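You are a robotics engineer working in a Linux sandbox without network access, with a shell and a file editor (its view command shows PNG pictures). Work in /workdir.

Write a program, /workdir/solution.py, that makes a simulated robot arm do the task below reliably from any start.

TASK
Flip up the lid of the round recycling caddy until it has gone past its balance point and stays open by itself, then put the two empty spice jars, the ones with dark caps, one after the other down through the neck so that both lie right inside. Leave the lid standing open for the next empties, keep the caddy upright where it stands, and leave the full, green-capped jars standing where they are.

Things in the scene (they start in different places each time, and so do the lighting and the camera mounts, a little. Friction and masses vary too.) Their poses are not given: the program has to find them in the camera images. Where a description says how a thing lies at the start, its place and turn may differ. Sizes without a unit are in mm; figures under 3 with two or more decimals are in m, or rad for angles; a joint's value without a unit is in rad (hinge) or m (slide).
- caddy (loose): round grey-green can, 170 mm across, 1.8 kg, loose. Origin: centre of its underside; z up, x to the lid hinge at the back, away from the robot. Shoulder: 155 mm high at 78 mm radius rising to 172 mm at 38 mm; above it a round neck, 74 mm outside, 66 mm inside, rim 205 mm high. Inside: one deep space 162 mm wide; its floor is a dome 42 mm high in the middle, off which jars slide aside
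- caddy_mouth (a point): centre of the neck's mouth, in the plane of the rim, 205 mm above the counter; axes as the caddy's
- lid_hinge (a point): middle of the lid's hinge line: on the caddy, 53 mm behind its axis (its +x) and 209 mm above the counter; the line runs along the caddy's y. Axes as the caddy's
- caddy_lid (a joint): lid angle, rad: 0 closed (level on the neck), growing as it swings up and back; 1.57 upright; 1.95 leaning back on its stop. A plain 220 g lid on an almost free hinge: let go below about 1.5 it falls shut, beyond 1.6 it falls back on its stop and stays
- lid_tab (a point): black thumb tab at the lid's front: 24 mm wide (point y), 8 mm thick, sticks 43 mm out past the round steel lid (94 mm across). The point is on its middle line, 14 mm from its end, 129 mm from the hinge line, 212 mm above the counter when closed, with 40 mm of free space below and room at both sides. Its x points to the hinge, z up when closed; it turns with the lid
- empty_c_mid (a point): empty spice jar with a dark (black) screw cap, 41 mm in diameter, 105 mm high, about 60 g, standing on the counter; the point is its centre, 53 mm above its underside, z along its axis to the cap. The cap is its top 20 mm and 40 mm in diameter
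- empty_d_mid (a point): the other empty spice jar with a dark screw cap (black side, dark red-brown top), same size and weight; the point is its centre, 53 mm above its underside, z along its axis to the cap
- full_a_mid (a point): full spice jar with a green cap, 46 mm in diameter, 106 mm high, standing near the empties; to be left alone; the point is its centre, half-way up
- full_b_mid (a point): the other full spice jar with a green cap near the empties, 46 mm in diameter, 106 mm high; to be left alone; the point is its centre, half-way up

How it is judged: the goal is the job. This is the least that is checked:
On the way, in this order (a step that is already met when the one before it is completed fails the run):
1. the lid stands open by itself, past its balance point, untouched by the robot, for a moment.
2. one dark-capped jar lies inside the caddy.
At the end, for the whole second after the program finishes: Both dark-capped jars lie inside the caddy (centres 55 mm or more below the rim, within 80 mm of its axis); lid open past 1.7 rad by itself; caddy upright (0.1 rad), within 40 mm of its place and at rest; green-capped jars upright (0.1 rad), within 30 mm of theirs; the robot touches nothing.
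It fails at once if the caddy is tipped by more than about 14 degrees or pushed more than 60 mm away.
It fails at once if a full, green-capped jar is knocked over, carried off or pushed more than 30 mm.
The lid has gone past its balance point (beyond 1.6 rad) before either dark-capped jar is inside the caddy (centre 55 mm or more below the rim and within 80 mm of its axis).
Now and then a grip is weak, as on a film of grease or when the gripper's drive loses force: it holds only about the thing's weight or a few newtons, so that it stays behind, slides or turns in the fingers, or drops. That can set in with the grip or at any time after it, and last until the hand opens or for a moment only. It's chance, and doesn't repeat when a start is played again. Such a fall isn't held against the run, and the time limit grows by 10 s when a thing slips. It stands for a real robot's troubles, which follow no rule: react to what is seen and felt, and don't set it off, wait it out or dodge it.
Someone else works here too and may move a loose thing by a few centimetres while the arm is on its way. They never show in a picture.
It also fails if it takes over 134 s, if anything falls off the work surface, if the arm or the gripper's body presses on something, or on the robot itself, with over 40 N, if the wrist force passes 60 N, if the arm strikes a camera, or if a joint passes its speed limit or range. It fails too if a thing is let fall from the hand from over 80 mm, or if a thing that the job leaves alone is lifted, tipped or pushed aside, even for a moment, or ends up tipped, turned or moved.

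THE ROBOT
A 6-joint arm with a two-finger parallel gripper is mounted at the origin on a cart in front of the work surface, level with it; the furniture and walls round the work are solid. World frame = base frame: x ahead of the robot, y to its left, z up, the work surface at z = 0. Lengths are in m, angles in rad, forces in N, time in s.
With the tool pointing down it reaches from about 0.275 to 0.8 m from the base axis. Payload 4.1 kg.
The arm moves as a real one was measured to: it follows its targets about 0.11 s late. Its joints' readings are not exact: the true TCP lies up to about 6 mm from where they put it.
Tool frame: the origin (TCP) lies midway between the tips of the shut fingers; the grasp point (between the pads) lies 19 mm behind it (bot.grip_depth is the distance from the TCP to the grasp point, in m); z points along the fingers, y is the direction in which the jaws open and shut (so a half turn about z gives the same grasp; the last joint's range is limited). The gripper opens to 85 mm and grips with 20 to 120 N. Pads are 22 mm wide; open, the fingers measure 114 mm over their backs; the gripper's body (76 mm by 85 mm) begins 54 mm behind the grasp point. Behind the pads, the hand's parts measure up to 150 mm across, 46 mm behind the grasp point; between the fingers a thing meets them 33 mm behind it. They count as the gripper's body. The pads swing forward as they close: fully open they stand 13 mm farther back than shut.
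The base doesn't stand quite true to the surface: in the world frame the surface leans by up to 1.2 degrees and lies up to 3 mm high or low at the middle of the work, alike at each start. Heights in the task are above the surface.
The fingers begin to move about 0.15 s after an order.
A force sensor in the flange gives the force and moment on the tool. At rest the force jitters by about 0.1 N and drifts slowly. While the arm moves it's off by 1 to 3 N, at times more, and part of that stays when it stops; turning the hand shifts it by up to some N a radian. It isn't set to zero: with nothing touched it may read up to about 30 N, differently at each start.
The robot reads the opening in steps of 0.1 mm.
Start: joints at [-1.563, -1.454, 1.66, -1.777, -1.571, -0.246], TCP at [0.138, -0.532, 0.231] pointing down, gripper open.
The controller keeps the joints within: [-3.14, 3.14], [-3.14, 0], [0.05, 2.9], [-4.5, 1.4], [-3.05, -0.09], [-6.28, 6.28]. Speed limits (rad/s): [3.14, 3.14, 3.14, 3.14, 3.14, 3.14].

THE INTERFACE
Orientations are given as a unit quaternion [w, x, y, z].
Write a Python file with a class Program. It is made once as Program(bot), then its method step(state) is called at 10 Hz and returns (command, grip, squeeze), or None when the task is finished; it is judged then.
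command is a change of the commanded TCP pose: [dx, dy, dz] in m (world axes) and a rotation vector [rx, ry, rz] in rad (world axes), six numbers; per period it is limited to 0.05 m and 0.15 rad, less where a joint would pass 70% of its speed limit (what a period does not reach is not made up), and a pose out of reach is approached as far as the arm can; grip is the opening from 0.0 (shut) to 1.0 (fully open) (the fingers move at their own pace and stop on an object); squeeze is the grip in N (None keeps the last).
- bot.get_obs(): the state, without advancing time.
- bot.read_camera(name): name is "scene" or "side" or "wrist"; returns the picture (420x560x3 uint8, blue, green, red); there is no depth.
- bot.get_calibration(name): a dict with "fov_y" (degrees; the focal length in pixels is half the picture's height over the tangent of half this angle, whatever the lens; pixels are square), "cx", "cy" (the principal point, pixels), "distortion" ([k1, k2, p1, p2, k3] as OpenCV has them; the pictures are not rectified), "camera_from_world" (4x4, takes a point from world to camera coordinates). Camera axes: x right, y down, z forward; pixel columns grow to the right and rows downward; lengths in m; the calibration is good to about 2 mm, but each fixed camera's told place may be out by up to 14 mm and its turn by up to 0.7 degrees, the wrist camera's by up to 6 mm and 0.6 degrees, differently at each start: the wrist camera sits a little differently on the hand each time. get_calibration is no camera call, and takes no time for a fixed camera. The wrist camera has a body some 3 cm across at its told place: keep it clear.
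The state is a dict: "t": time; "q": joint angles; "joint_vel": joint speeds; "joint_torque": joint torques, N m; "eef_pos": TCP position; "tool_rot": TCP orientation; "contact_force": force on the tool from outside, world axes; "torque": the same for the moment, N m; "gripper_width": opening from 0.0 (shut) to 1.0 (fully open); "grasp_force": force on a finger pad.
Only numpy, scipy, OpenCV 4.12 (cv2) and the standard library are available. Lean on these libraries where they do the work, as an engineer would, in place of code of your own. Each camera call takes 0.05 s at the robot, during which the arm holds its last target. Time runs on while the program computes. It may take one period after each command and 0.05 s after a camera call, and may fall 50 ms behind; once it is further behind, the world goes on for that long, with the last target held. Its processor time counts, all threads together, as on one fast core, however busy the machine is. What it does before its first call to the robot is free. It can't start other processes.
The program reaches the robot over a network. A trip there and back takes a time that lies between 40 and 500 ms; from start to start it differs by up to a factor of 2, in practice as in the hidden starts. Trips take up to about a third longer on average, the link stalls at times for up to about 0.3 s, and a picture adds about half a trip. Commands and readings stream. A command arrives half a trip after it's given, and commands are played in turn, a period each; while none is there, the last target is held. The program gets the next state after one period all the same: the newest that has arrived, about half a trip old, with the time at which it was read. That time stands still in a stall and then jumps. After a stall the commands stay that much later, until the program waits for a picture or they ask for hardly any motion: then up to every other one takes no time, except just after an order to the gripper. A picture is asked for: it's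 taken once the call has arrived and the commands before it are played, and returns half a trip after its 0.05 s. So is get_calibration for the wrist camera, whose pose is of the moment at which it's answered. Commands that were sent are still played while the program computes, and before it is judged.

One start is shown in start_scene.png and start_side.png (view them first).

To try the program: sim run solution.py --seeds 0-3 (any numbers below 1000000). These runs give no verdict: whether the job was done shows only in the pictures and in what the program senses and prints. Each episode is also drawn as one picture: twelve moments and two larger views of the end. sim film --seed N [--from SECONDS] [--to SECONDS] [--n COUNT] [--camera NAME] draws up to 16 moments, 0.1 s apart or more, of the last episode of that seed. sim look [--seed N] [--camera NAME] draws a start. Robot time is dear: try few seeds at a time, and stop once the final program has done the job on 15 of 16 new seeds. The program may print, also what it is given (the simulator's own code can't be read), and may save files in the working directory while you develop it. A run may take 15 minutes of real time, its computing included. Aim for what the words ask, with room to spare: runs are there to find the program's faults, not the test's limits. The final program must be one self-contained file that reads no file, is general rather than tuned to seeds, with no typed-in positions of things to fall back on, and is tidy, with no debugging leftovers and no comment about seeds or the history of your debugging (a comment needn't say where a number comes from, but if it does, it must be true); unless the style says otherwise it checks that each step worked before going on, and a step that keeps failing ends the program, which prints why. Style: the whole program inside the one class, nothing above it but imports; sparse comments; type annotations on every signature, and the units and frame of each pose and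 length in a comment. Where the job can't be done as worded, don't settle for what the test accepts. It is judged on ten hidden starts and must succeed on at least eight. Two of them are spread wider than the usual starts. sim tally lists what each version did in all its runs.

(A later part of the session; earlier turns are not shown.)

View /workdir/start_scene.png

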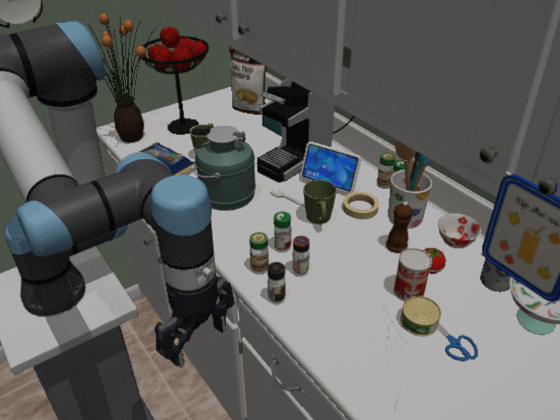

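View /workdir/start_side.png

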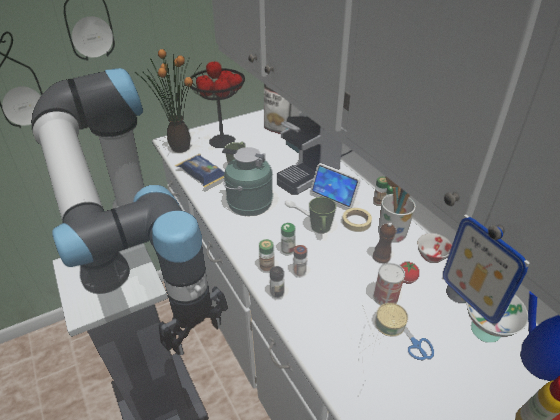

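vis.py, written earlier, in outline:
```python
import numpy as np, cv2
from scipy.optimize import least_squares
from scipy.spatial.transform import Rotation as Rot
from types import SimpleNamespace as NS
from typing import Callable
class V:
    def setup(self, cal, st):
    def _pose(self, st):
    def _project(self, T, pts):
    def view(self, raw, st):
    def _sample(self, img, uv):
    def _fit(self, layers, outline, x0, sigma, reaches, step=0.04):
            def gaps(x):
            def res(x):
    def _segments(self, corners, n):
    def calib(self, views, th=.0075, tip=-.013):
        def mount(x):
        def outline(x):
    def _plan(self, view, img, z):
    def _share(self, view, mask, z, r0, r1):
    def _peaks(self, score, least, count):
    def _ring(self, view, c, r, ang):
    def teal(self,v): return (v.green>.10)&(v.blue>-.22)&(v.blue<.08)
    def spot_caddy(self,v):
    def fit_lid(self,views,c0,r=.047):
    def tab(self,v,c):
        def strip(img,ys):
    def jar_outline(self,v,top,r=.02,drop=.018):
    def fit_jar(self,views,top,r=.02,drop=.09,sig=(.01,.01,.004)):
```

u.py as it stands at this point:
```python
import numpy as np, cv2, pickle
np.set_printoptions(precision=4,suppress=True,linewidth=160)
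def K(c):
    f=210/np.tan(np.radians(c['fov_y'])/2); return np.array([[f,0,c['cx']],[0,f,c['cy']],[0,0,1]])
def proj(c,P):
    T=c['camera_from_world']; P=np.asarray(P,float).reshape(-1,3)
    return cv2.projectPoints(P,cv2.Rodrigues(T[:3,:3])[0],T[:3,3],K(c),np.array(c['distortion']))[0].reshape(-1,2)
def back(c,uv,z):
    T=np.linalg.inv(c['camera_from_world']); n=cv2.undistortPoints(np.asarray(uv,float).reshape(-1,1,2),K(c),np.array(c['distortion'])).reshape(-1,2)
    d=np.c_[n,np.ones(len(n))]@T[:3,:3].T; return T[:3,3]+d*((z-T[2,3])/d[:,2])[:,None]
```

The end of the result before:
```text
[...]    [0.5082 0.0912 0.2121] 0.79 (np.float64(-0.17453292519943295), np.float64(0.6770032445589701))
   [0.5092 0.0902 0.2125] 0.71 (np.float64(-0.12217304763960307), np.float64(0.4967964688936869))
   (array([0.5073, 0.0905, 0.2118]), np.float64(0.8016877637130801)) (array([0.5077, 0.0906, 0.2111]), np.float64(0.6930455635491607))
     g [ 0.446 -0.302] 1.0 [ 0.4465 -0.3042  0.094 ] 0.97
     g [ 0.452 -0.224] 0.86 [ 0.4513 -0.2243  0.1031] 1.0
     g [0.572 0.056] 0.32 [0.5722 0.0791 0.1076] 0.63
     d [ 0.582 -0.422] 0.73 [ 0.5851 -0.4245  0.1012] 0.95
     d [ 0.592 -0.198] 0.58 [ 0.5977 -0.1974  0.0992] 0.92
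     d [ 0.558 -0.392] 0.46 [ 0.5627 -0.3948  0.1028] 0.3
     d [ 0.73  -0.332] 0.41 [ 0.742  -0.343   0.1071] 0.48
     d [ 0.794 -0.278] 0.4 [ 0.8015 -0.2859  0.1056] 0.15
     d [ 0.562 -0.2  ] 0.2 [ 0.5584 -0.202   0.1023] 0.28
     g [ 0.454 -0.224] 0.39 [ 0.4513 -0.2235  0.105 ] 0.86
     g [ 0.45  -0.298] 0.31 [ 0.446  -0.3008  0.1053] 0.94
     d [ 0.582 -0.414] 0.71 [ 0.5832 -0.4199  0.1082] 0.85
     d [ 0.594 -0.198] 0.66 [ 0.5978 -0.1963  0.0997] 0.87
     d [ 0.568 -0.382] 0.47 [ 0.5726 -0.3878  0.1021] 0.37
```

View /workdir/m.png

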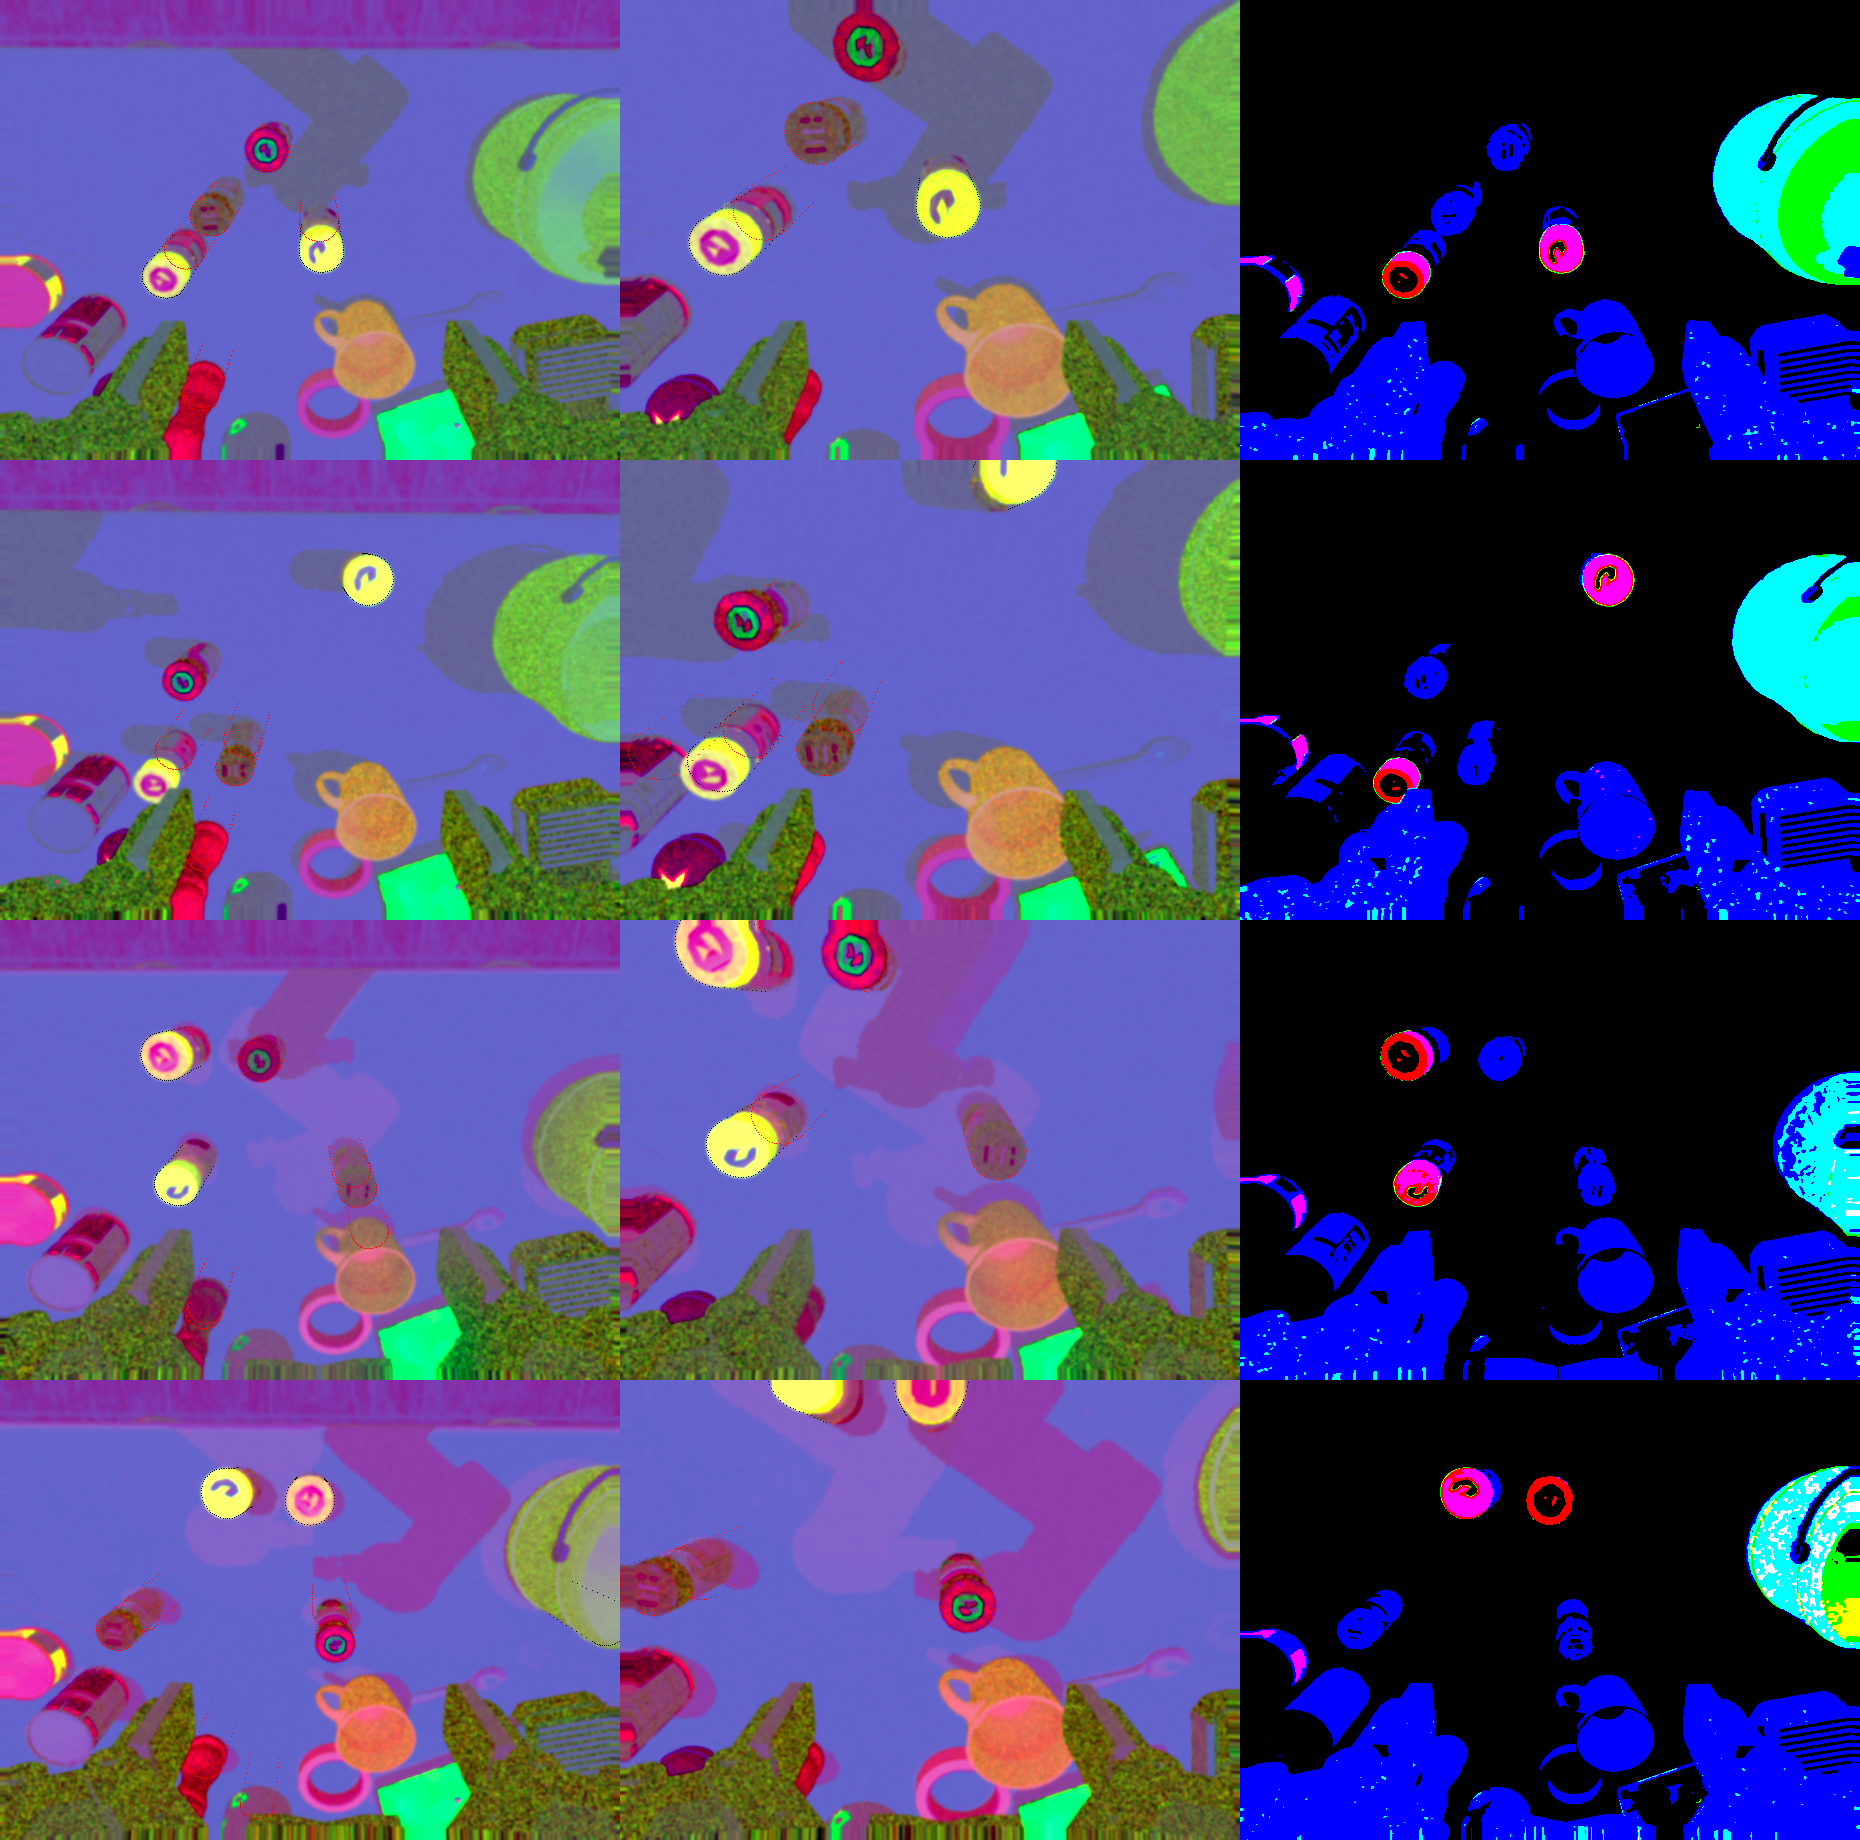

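```bash
cd /workdir; cat > t3.py <<'E'
from vis import *; from u import *; import glob,time
D=[]
ang=np.linspace(0,2*np.pi,90,endpoint=False)
def padpts(v,g):
    th,xn,xf,yt,yb,tip=g
    c=np.array([[xn,yt+th+(yb-yt)*.3,tip-.010],[xn,yt+th,tip],[xn,yt,tip],[xf,yt,tip],[xf,yb,tip-.03]])
    (a,b),(c_,d)=v._segments(c[::-1],12),v._segments(c*[1,-1,1],12)
    return np.vstack([a,c_]),np.vstack([b,d])
def mount(X,x):
    M=np.eye(4); M[:3,:3]=Rot.from_rotvec(x[3:6]).as_matrix(); M[:3,3]=x[:3]; return M@X
for f in sorted(glob.glob('d/p[2]_*')):
    L=[l for l in pickle.load(open(f,'rb')) if l[0]=='wrist' and l[3]['gripper_width']>.98]
    v=V(); v.setup(L[0][2],L[0][3]); X=v.cam_from_tool; vs=[v.view(l[1],l[3]) for l in L]
    v.cam_from_tool,x,_=v.calib(vs); fe=v.dbg[0]; vs=[v.view(l[1],l[3]) for l in L]
    c=np.r_[v.spot_caddy(vs[2])[0][0],.21]; E=[]
    for w in vs[2:7]:
        c1,q=v.fit_lid([w],c); e,n,_,ok=v.dbg[0]; ok=ok.copy(); ok[ok]=abs(v.g)<1.2; E.append((w.tool,e,n,ok))
    D.append((v,X,x,fe,c1,E))
g0=np.array([.0075,.011,-.011,.0425,.0425,-.013,.047])
def res(p):
    g=p[:7]; r=[(g-g0)/[.002,.001,.001,.001,.002,.0005,.0005]*.3]
    for i,(v,X,_,fe,_,E) in enumerate(D):
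        x=p[7+9*i:16+9*i]; M=mount(X,x); r.append(x[:6]/np.r_[[.003]*3,[.005]*3]*.5)
        r.append(((v._project(M,padpts(v,g[:6])[0])-fe[0])*fe[1]).sum(1)[fe[3]])
        for T,e,n,ok in E:
            r.append(((v._project(M@np.linalg.inv(T),x[6:]+g[6]*np.c_[np.cos(ang),np.sin(ang),0*ang])-e)*n).sum(1)[ok]*.5)
    return np.concatenate(r)
s=least_squares(res,np.r_[g0,np.concatenate([np.r_[d[2],d[4]] for d in D])],loss='soft_l1',f_scale=.5,x_scale=1e-3)
print(s.x[:7]*1000); print(s.x[7:].reshape(-1,9)*1000, s.fun.std())
E
python t3.py
```

```text
[  8.0833   7.8794 -12.3732  43.3304  43.3341 -12.5968  46.7851]
[[  1.7795  -0.0251  -2.0607  -4.604   -6.9032   1.7079 513.8729  54.1057 215.1272]
 [  1.4546   4.3774   2.279   -0.5069   1.1078   8.7668 508.6284  72.7557 215.7311]
 [  0.8486  -2.5816   4.8784  -3.0142  -2.9663  -3.2572 576.0042 136.9816 216.2439]
 [  2.542   -4.9564   1.9062  -2.8595  -2.261    6.9475 508.2334  90.2956 216.0942]] 0.3095388782862605
```

```bash
cd /workdir; cat > solution.py <<'E'
from collections.abc import Callable, Generator, Sequence
from types import SimpleNamespace
from typing import Any

import cv2
import numpy as np
from scipy.optimize import least_squares
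from scipy.spatial.transform import Rotation


class Program:
    Steps = Generator[np.ndarray, None, Any]
    Outline = tuple[np.ndarray, np.ndarray]
    View = SimpleNamespace

    UP = np.array([0.0, 0.0, 1.0])
    STROKE = 0.085
    JAR_HEIGHT, CAP_RADIUS, FULL_RADIUS = 0.105, 0.020, 0.023
    RIM_HEIGHT, NECK_INNER, NECK_OUTER = 0.205, 0.033, 0.037
    LID_HEIGHT, LID_RADIUS = 0.211, 0.047
    HINGE = np.array([0.053, 0.0, 0.209])
    TAB_REACH = 0.143
    BITE = 0.014
    MAP_ORIGIN, MAP_CELL, MAP_SIZE = np.array([0.30, -0.70]), 0.002, (280, 600)

    def __init__(self, bot: Any) -> None:
        self.bot = bot
        self.state = bot.get_obs()
        self.pos = np.array(self.state["eef_pos"])
        self.rot = Rotation.from_quat(self.state["tool_rot"], scalar_first=True)
        self.opening = self.STROKE
        self.squeeze = 25.0
        cal = bot.get_calibration("wrist")
        focal = 210 / np.tan(np.radians(cal["fov_y"]) / 2)
        lens = np.array([[focal, 0, cal["cx"]], [0, focal, cal["cy"]], [0, 0, 1]])
        self.pinhole = lens + [[0, 0, 30], [0, 0, 20], [0, 0, 0]]
        self.maps = cv2.initUndistortRectifyMap(
            lens, np.array(cal["distortion"]), None, self.pinhole, (620, 460), cv2.CV_32FC1)
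        self.frame = cv2.erode(cv2.remap(np.ones((420, 560), np.uint8), *self.maps, cv2.INTER_NEAREST),
                               np.ones((5, 5)))
        self.cam_from_tool = np.array(cal["camera_from_world"]) @ self._matrix(self.pos, self.rot)
        self.plan = self._job()

    def step(self, state):
        self.state = state
        try:
            command = next(self.plan)
        except StopIteration:
            return None
        except RuntimeError as reason:
            print("Stopped:", reason)
            return None
        return command, self.opening / self.STROKE, self.squeeze

    # motion
    @staticmethod
    def _matrix(pos, rot):
        pose = np.eye(4)
        pose[:3, :3], pose[:3, 3] = rot.as_matrix(), pos
        return pose

    @staticmethod
    def _hand(yaw, lean=0.0):
        return Rotation.from_euler("ZY", [yaw, np.pi - lean])

    def _width(self):
        return self.state["gripper_width"] * self.STROKE

    def _pad_setback(self, width):
        return 0.013 * (width / self.STROKE) ** 2.8

    def _command(self, pos, rot):
        change = np.r_[pos - self.pos, (rot * self.rot.inv()).as_rotvec()]
        self.pos, self.rot = pos, rot
        return change

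    def _wait(self, periods):
        for _ in range(periods):
            yield np.zeros(6)

    def _move(self, path, rot=None, speed=0.25, guard=None):
        points = np.vstack([self.pos, path])
        along = np.r_[0, np.cumsum(np.linalg.norm(np.diff(points, axis=0), axis=1) + 1e-9)]
        start = self.rot
        turn = np.zeros(3) if rot is None else (rot * start.inv()).as_rotvec()
        periods = int(10 * max(along[-1] / speed, np.linalg.norm(turn) / 0.9) + 3)
        for u in np.linspace(0, 1, periods + 1)[1:]:
            if guard is not None and guard():
                return False
            u = u * u * (3 - 2 * u)
            pos = np.array([np.interp(u * along[-1], along, axis) for axis in points.T])
            yield self._command(pos, Rotation.from_rotvec(u * turn) * start)
        return True

    def _arrive(self, guard=None):
        for _ in range(20):
            if guard is not None and guard():
                return False
            if np.linalg.norm(self.state["eef_pos"] - self.pos) < 0.0006:
                break
            yield np.zeros(6)
        return True

    def _jaws(self, opening):
        self.opening = opening
        first, widths = self._width(), []
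        for _ in range(30):
            yield np.zeros(6)
            if not widths or self.state["t"] > widths[-1][0]:
                widths.append((self.state["t"], self._width()))
            if abs(self._width() - opening) < 0.0015:
                return
            if len(widths) > 2 and abs(widths[-1][1] - first) > 0.002 and abs(widths[-1][1] - widths[-3][1]) < 0.0004:
                return

    # pictures
    def _look(self):
        yield from self._wait(4)
        raw = self.bot.read_camera("wrist")
        self.state = self.bot.get_obs()
        return self._view(raw, self._matrix(self.pos, self.rot), self._width())

    def _view(self, raw, tool, width):
        img = cv2.remap(raw, *self.maps, cv2.INTER_LINEAR, borderMode=cv2.BORDER_REPLICATE)
        img = cv2.GaussianBlur(img.astype(np.float32), (0, 0), 0.8)
        pixels = img[::6, ::6].reshape(-1, 3)
        sums = pixels.sum(1)
        img /= np.median(pixels[sums >= np.percentile(sums, 70)], axis=0)
        b, g, r = cv2.split(np.log(cv2.GaussianBlur(img, (0, 0), 1) + 0.06))
        view = SimpleNamespace(light=sum(cv2.split(img)) / 3, green=g - r, blue=b - g, tool=tool, width=width)
        self._place(view)
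        return view

    def _place(self, view):
        view.cam = self.cam_from_tool @ np.linalg.inv(view.tool)
        view.eye = np.linalg.inv(view.cam)[:3, 3]
        tips = np.array([[0.012, side * (view.width / 2 - 0.001), 0.002 - self._pad_setback(view.width)]
                         for side in (-1, 1)])
        (left, row), (right, _) = self._project(self.cam_from_tool, tips).astype(int)
        view.valid = self.frame.copy()
        view.valid[row:, :left] = view.valid[row:, right:] = view.valid[420:] = 0

    def _project(self, cam, points):
        rays = (points @ cam[:3, :3].T + cam[:3, 3]) @ self.pinhole.T
        return rays[..., :2] / rays[..., 2:]

    @staticmethod
    def _sample(img, pixels):
        return cv2.remap(img, pixels.astype(np.float32).reshape(len(pixels), -1, 2), None, cv2.INTER_LINEAR)

    def _fit(self, layers, outline, guess, spread, reaches, contrast):
        def misses(x):
            return np.concatenate([((pixels - edge) * normal).sum(1)[strong]
                                   for (pixels, _), (edge, normal, strong) in zip(outline(x), found)])

        def cost(x):
            miss = misses(x) / max(reach / 4, 0.6)
            return np.r_[np.sign(miss) * np.sqrt(np.log1p(miss * miss)), (x - guess) / spread]

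        x, spread = np.array(guess, float), np.array(spread)
        for reach in reaches:
            offsets = np.arange(-reach - 1, reach + 1.1, 0.5)
            found, seen = [], 0
            for (img, valid), (pixels, ahead) in zip(layers, outline(x)):
                normal = (ahead - pixels)[:, ::-1] * [1, -1]
                normal /= np.linalg.norm(normal, axis=1, keepdims=True) + 1e-12
                lines = pixels[:, None] + normal[:, None] * offsets[:, None]
                profile = self._sample(img, lines)
                rise = profile[:, 2:] - profile[:, :-2]
                best = 1 + np.argmax((rise * (1 - 0.5 * (offsets[1:-1] / (reach + 1)) ** 2))[:, 1:-1], axis=1)
                a, b, c = (rise[np.arange(len(best)), best + k] for k in (-1, 0, 1))
                shift = offsets[best + 1] + 0.5 * np.clip(0.5 * (a - c) / np.minimum(a - 2 * b + c, -1e-6), -1, 1)
                visible = self._sample(valid, lines).min(1) > 0
                seen += visible.sum()
                found.append((pixels + normal * shift[:, None], normal, visible & (b > contrast)))
            x = least_squares(cost, x, x_scale=spread, method="lm", max_nfev=12 * (len(x) + 1), ftol=1e-3).x
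        total = sum(len(edge) for edge, _, _ in found)
        return x, (np.abs(misses(x)) < 1.5).sum() / max(seen, total / 2)

    def _arc(self, view, centre, radius, angles):
        return tuple(self._project(view.cam, centre + radius * np.c_[np.cos(a), np.sin(a), 0 * a])
                     for a in (angles, angles - 0.01))

    def _share(self, view, mask, height, inner, outer):
        cell, (x0, y0) = self.MAP_CELL, self.MAP_ORIGIN
        warp = self.pinhole @ view.cam[:3] @ np.array([[cell, 0, x0], [0, cell, y0], [0, 0, height], [0, 0, 1]])
        flat = cv2.warpPerspective((mask * view.valid).astype(np.float32), warp, self.MAP_SIZE,
                                   flags=cv2.INTER_LINEAR | cv2.WARP_INVERSE_MAP)
        n = int(outer / cell) + 1
        radius = np.hypot(*np.mgrid[-n:n + 1, -n:n + 1]) * cell
        ring = ((radius >= inner) & (radius <= outer)).astype(np.float32)
        return cv2.filter2D(flat, -1, ring / ring.sum())

    def _peaks(self, score, least, count):
        score, places = score.copy(), []
        for _ in range(count):
            _, best, _, cell = cv2.minMaxLoc(score)
            if best < least:
                break
            places.append(self.MAP_ORIGIN + np.array(cell) * self.MAP_CELL)
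            cv2.circle(score, cell, int(0.03 / self.MAP_CELL), -1, -1)
        return places

    def _calibrate(self, views):
        corners = np.array([[-0.012, 0.0430, -0.043], [-0.012, 0.0430, -0.013], [0.009, 0.0430, -0.013],
                            [0.009, 0.0508, -0.013], [0.009, 0.0508, -0.023]])
        points, ahead = [], []
        for chain in (corners, corners[::-1] * [1, -1, 1]):
            for a, b in zip(chain[:-1], chain[1:]):
                points.append(np.linspace(a, b, 16)[2:-2])
                ahead.append(points[-1] + 0.01 * (b - a))
        points, ahead = np.vstack(points), np.vstack(ahead)

        def mount(x):
            return self._matrix(x[:3], Rotation.from_rotvec(x[3:])) @ self.cam_from_tool

        def outline(x):
            return [(self._project(mount(x), points), self._project(mount(x), ahead))]

        light = np.max([view.light for view in views], axis=0)
        x, quality = self._fit([(light, self.frame)], outline, np.zeros(6), [0.003] * 3 + [0.005] * 3,
                               (28, 14, 6, 3, 3), 0.04)
        print('calib', x*1000, quality)
        if quality < 0.5:
            return False
        self.cam_from_tool = mount(x)
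        for view in views:
            self._place(view)
        return True

    def _spot_caddy(self, views):
        scores = [self._share(view, (view.green > 0.1) & (view.blue > -0.25), 0.155, 0.055, 0.080)
                  * self._share(view, view.green < 0.08, self.LID_HEIGHT, 0, 0.042) for view in views]
        places = self._peaks(np.max(scores, axis=0), 0.25, 1)
        return places[0] if places else None

    def _fit_lid(self, views, guess):
        def outline(x):
            return [self._arc(view, x, self.LID_RADIUS, np.linspace(0, 2 * np.pi, 90)) for view in views]
        return self._fit([(v.green, v.valid) for v in views], outline, guess, [0.02, 0.02, 0.006], (16, 8, 3, 3), 0.02)

    def _tab_yaw(self, view, lid):
        yaws = np.radians(np.arange(-85.0, 86.0))
        turns = Rotation.from_euler("z", yaws[:, None]).as_matrix()
        black = ((view.green < 0.1) & (view.light < 0.4) & (view.valid > 0)).astype(np.float32)

        def cover(across):
            grid = np.array([[x, y, 0.005] for x in np.linspace(-0.087, -0.048, 14) for y in across])
            return self._sample(black, self._project(view.cam, lid + grid @ turns.transpose(0, 2, 1))).mean(1)

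        score = np.convolve(cover(np.linspace(-0.011, 0.011, 9)) - cover([-0.018, -0.015, 0.015, 0.018]),
                            np.ones(3) / 3, "same")
        return yaws[score.argmax()], score.max()

    def _jar_outline(self, view, top, radius, depth):
        away = (top - view.eye)[:2]
        half = np.pi - np.arccos(min(1.0, radius / max(np.linalg.norm(away), 1e-4)))
        angles = np.arctan2(away[1], away[0]) + np.linspace(-half, half, 40)
        pixels, ahead = self._arc(view, top, radius, angles)
        below = np.linspace(0.004, depth, 10)[:, None] * self.UP
        left, right = (top + radius * np.array([np.cos(a), np.sin(a), 0]) - below for a in angles[[0, -1]])
        return (np.vstack([pixels, self._project(view.cam, np.vstack([left, right]))]),
                np.vstack([ahead, self._project(view.cam, np.vstack([left - 0.001 * self.UP, right + 0.001 * self.UP]))]))

    def _fit_jar(self, views, guess, radius, depth, reaches=(8, 4, 3), dz=0.004):
        def outline(x):
            return [self._jar_outline(view, x, radius, depth) for view in views]
        return self._fit([(np.sqrt(v.light), v.valid) for v in views], outline, guess, [0.01, 0.01, dz], reaches, 0.02)

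    def _spot_empties(self, view):
        dark = (view.light < 0.37) & (view.green < 0.1) & ((view.blue > -0.18) | (view.green < -0.1))
        h = self.JAR_HEIGHT
        score = (self._share(view, dark, h, 0, 0.019) + 0.5 * self._share(view, dark, h - 0.015, 0, 0.019)
                 - self._share(view, dark, h, 0.022, 0.030) - 0.5)
        return [self._fit_jar([view], np.r_[xy, h], self.CAP_RADIUS, 0.09, dz=0.001) for xy in self._peaks(score, 0.15, 8)]

    def _spot_full(self, view):
        green = (view.green > 0.16) & (view.blue < -0.15)
        score = self._share(view, green, 0.106, 0.014, 0.022) - self._share(view, green, 0.106, 0.030, 0.036)
        return self._peaks(score, 0.4, 4)

    def _in_caddy(self, point):
        return self.caddy + Rotation.from_euler("z", self.caddy_yaw).apply(point)

    def _flip(self):
        lean = np.radians(40)
        rot = self._hand(self.caddy_yaw, lean)
        finger = np.array([np.sin(lean), 0, -np.cos(lean)])
        face = np.array([np.cos(lean), 0, np.sin(lean)])
        arc = []
        for angle in np.linspace(0, 1.78, 25):
            out = np.array([-np.cos(angle), 0, np.sin(angle)])
            overlap = np.interp(angle, [0, 0.7], [0.026, 0.018]) * (finger if angle < np.pi / 2 - lean else -out)
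            arc.append(self.HINGE + self.TAB_REACH * out + overlap - 0.011 * face)
        under = arc[0] - 0.008 * face
        self.opening = 0.0
        yield from self._move([self._in_caddy(p) for p in ([-0.09, 0, 0.27], under - 0.05 * finger)], rot, 0.15)
        yield from self._look()
        yield from self._move([self._in_caddy(under)], speed=0.05)
        yield from self._move([self._in_caddy(p) for p in arc], speed=0.09)
        yield from self._wait(2)

    def _job(self):
        yield from self._move([self.pos + [0.08, 0.06, 0.11], [0.38, -0.34, 0.40]], self._hand(np.radians(-90)), 0.3)
        views = []
        for place in ([0.52, -0.26, 0.42], [0.52, 0.04, 0.42]):
            yield from self._move([place], self._hand(0))
            views.append((yield from self._look()))
        xy = self._spot_caddy(views)
        yield from self._move([np.r_[xy + [0.01, 0], 0.30]])
        views.append((yield from self._look()))
        self._calibrate(views)
        lid, q = self._fit_lid(views[-1:], np.r_[self._spot_caddy(views[-1:]), self.LID_HEIGHT])
        print(lid, q, self._fit_lid(views[-2:], lid))
        self.caddy = lid - self.LID_HEIGHT * self.UP
        self.caddy_yaw, q = self._tab_yaw(views[-1], lid)
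        print(self.caddy_yaw, q)
        yield from self._extra(lid)
        yield from self._flip()
        self.opening = self.STROKE
        rot = self._hand(self.caddy_yaw)
        yield from self._move([self._in_caddy([0.04, 0, 0.39])], rot)
        yield from self._look()
        yield from self._move([self._in_caddy([0.0, 0, 0.28])], rot)
        yield from self._look()
        jars = [p for p, q in self._spot_empties(views[0]) if q > 0.7]
        print(jars)
        for top in jars:
            yield from self._move([self._in_caddy([-0.03, -0.14, 0.30])], self._hand(0))
            yield from self._move([top + [0.03, 0.05, 0.09]])
            a = yield from self._look()
            top = min((p for p, q in self._spot_empties(a) if q > 0.6), key=lambda p: np.linalg.norm(p - top))
            self.opening = 0.062
            yield from self._move([top + [0, 0, 0.03]])
            b = yield from self._look()
            print(self._fit_jar([a], top, 0.02, 0.018), self._fit_jar([b], top, 0.02, 0.018, (16, 8, 3)))
            top, q = self._fit_jar([a, b], top, 0.02, 0.018, (16, 8, 4, 3))
            print(top, q)
            yield from self._move([top - self.UP * (self.BITE + 0.0015)], speed=0.06)
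            yield from self._jaws(0.0)
            print('grip', self._width(), self.state['grasp_force'], self.state['contact_force'])
            yield from self._look()
            yield from self._move([self.pos + 0.03 * self.UP], speed=0.1)
            yield from self._look()
            yield from self._move([np.r_[self.pos[:2], 0.26], self._in_caddy([-0.03, -0.14, 0.32]), self._in_caddy([0, 0, 0.32])], rot)
            yield from self._look()
            yield from self._move([self._in_caddy([0, 0, 0.21])], speed=0.05)
            yield from self._look()
            print(self._width(), self.state['contact_force'])
            yield from self._jaws(0.048)
            yield from self._wait(3)
            self.opening = self.STROKE
            yield from self._move([self._in_caddy([0, 0, 0.30]), self._in_caddy([0.04, 0, 0.39])])
            yield from self._look()
E
cat > devtail.py <<'E'

import pickle, time
np.set_printoptions(precision=4,suppress=True,linewidth=170)
Base=Program
class Program(Base):
    def __init__(self,bot):
        self.log=[]; self.trace=[]; self.tag='%d'%(time.time()*1e6%1e11); self.cal=bot.get_calibration('wrist'); self.st0=bot.get_obs()
        super().__init__(bot)
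    def _view(self,raw,tool,width):
        self.log.append(('wrist',raw,tool,width,self.cam_from_tool.copy(),self.state))
        return super()._view(raw,tool,width)
    def step(self,state):
        self.trace.append((state,self.pos.copy(),self.opening))
        try: r=super().step(state)
        except Exception:
            import traceback; print(traceback.format_exc()); r=None
        if r is None or len(self.trace)%100==0:
            pickle.dump((self.log,self.trace,self.cal,self.st0),open('/workdir/d/r_%s.pkl'%self.tag,'wb'))
        if r is None: print('TAG',self.tag,len(self.log))
        return r
E
cat > touch.py <<'E'
    def _extra(self,lid):
        yield from self._move([lid+[0.03,0.05,0.06]])
        a=yield from self._look()
        self.opening=0
        yield from self._move([lid+[0,0,0.009]]); yield from self._wait(12)
        f0=self.state['contact_force'].copy(); rec=[]
        for i in range(70):
            yield self._command(self.pos-[0,0,.0003],self.rot)
            f=(self.state['contact_force']-f0)[2]; rec.append((round(self.state['eef_pos'][2]*1000,1),round(f,1)))
            if f>2.5: break
        yield from self._move([self.pos+[0,0,.01]])
        print('TOUCH vision',lid[2],np.array(rec[-6:]).tolist())
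        yield from self._move([lid+[0,0,.06]])
E
cat solution.py devtail.py touch.py > dev.py; sim run dev.py --seeds 2-3
cat > mont.py <<'E'
import sys,pickle,cv2,numpy as np
L=pickle.load(open('d/r_%s.pkl'%sys.argv[1],'rb'))[0]; idx=range(len(L))
if len(sys.argv)>2: idx=eval(sys.argv[2])
ims=[]
for i in idx:
    m=L[i][1].copy(); cv2.putText(m,'%d t=%.1f'%(i,L[i][5]['t']),(5,20),0,.7,(0,0,255),2); ims.append(m)
while len(ims)%4: ims.append(ims[0]*0)
cv2.imwrite('m.png',np.vstack([np.hstack(ims[i:i+4]) for i in range(0,len(ims),4)]))
E
```

```text
seed 2: ran (70.6 s, 0.32 s of it while the program computed)
  peaks (forces smoothed over 0.04 s; joint_speed as a share of its limit): {'wrist_N': 30.82, 'joint_speed': 0.48}; upsets: ['empty_c was moved 19 mm at 32.1 s']
  printed:
    calib [ 1.4733  4.2391  1.7489 -5.7422  0.4429  7.2902] 1.0
    [0.5078 0.0729 0.2143] 0.7888888888888889 (array([0.5076, 0.0729, 0.2146]), np.float64(0.7888888888888889))
    -0.6806784082777885 0.9150209824244181
    TOUCH vision 0.2143135821495867 [[221.7, 0.1], [221.4, 0.3], [221.2, 0.2], [221.0, 0.7], [220.6, 0.4], [220.5, 4.1]]
    [array([ 0.6394, -0.3044,  0.1049]), array([ 0.5413, -0.3509,  0.1049])]
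    (array([ 0.6409, -0.303 ,  0.1063]), np.float64(1.0)) (array([ 0.6408, -0.3058,  0.1071]), np.float64(0.18333333333333332))
    [ 0.641  -0.3031  0.106 ] 0.575
    grip 0.032319906323185016 21.149371191859245 [-3.6438 -2.2324 -4.8866]
    0.0 [-8.2256  2.4672 -1.5862]
    (array([ 0.5426, -0.3507,  0.1055]), np.float64(0.9833333333333333)) (array([ 0.543 , -0.3513,  0.105 ]), np.float64(1.0))
    [ 0.543  -0.3512  0.1047] 0.9666666666666667
    grip 0.03929806791569087 25.4316508769989 [-2.6018 -2.308  -4.4605]
    0.03856352459016394 [-3.9203 -1.5028 -7.2164]
    TAG 13397328892 21
seed 3: ran (61.94 s, 0.37 s of it while the program computed)
  peaks (forces smoothed over 0.04 s; joint_speed as a share of its limit): {'wrist_N': 15.88, 'joint_speed': 0.54}; upsets: ['empty_c was moved 25 mm at 27.3 s']
  printed:
    calib [ 0.6765  0.3758 -2.8092 -5.8855 -0.9354 -1.271 ] 1.0
    [0.5138 0.0537 0.2126] 0.8111111111111111 (array([0.5137, 0.0534, 0.2127]), np.float64(0.7888888888888889))
    -0.3665191429188092 0.8858584562937417
    TOUCH vision 0.2125674199412337 [[221.4, 0.3], [221.2, -0.1], [220.9, 0.3], [220.6, 0.3], [220.3, 0.9], [220.2, 4.9]]
    [array([ 0.5398, -0.3206,  0.1047]), array([ 0.4741, -0.2634,  0.1053])]
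    (array([ 0.5274, -0.2972,  0.1071]), np.float64(0.9666666666666667)) (array([ 0.527 , -0.2979,  0.1069]), np.float64(0.8833333333333333))
    [ 0.5278 -0.2977  0.1056] 0.925
    grip 0.03929806791569087 25.39144903421402 [ 1.9958 -1.9715  1.8793]
    0.03929806791569087 [ 1.2877 -2.6905 -0.2743]
    (array([ 0.4741, -0.2611,  0.1091]), np.float64(0.8666666666666667)) (array([ 0.4746, -0.2623,  0.1065]), np.float64(0.9666666666666667))
    [ 0.475  -0.2622  0.1059] 0.9166666666666666
    grip 0.03929806791569087 25.217624008655548 [ 1.9453 -1.8346  2.3768]
    0.03929806791569087 [ 1.7921 -2.3371  0.0048]
    TAG 13397328891 21
seed 2 drawn, picture: /workdir/pics/film_8_2.png
seed 3 drawn, picture: /workdir/pics/film_8_3.png
2 run
```

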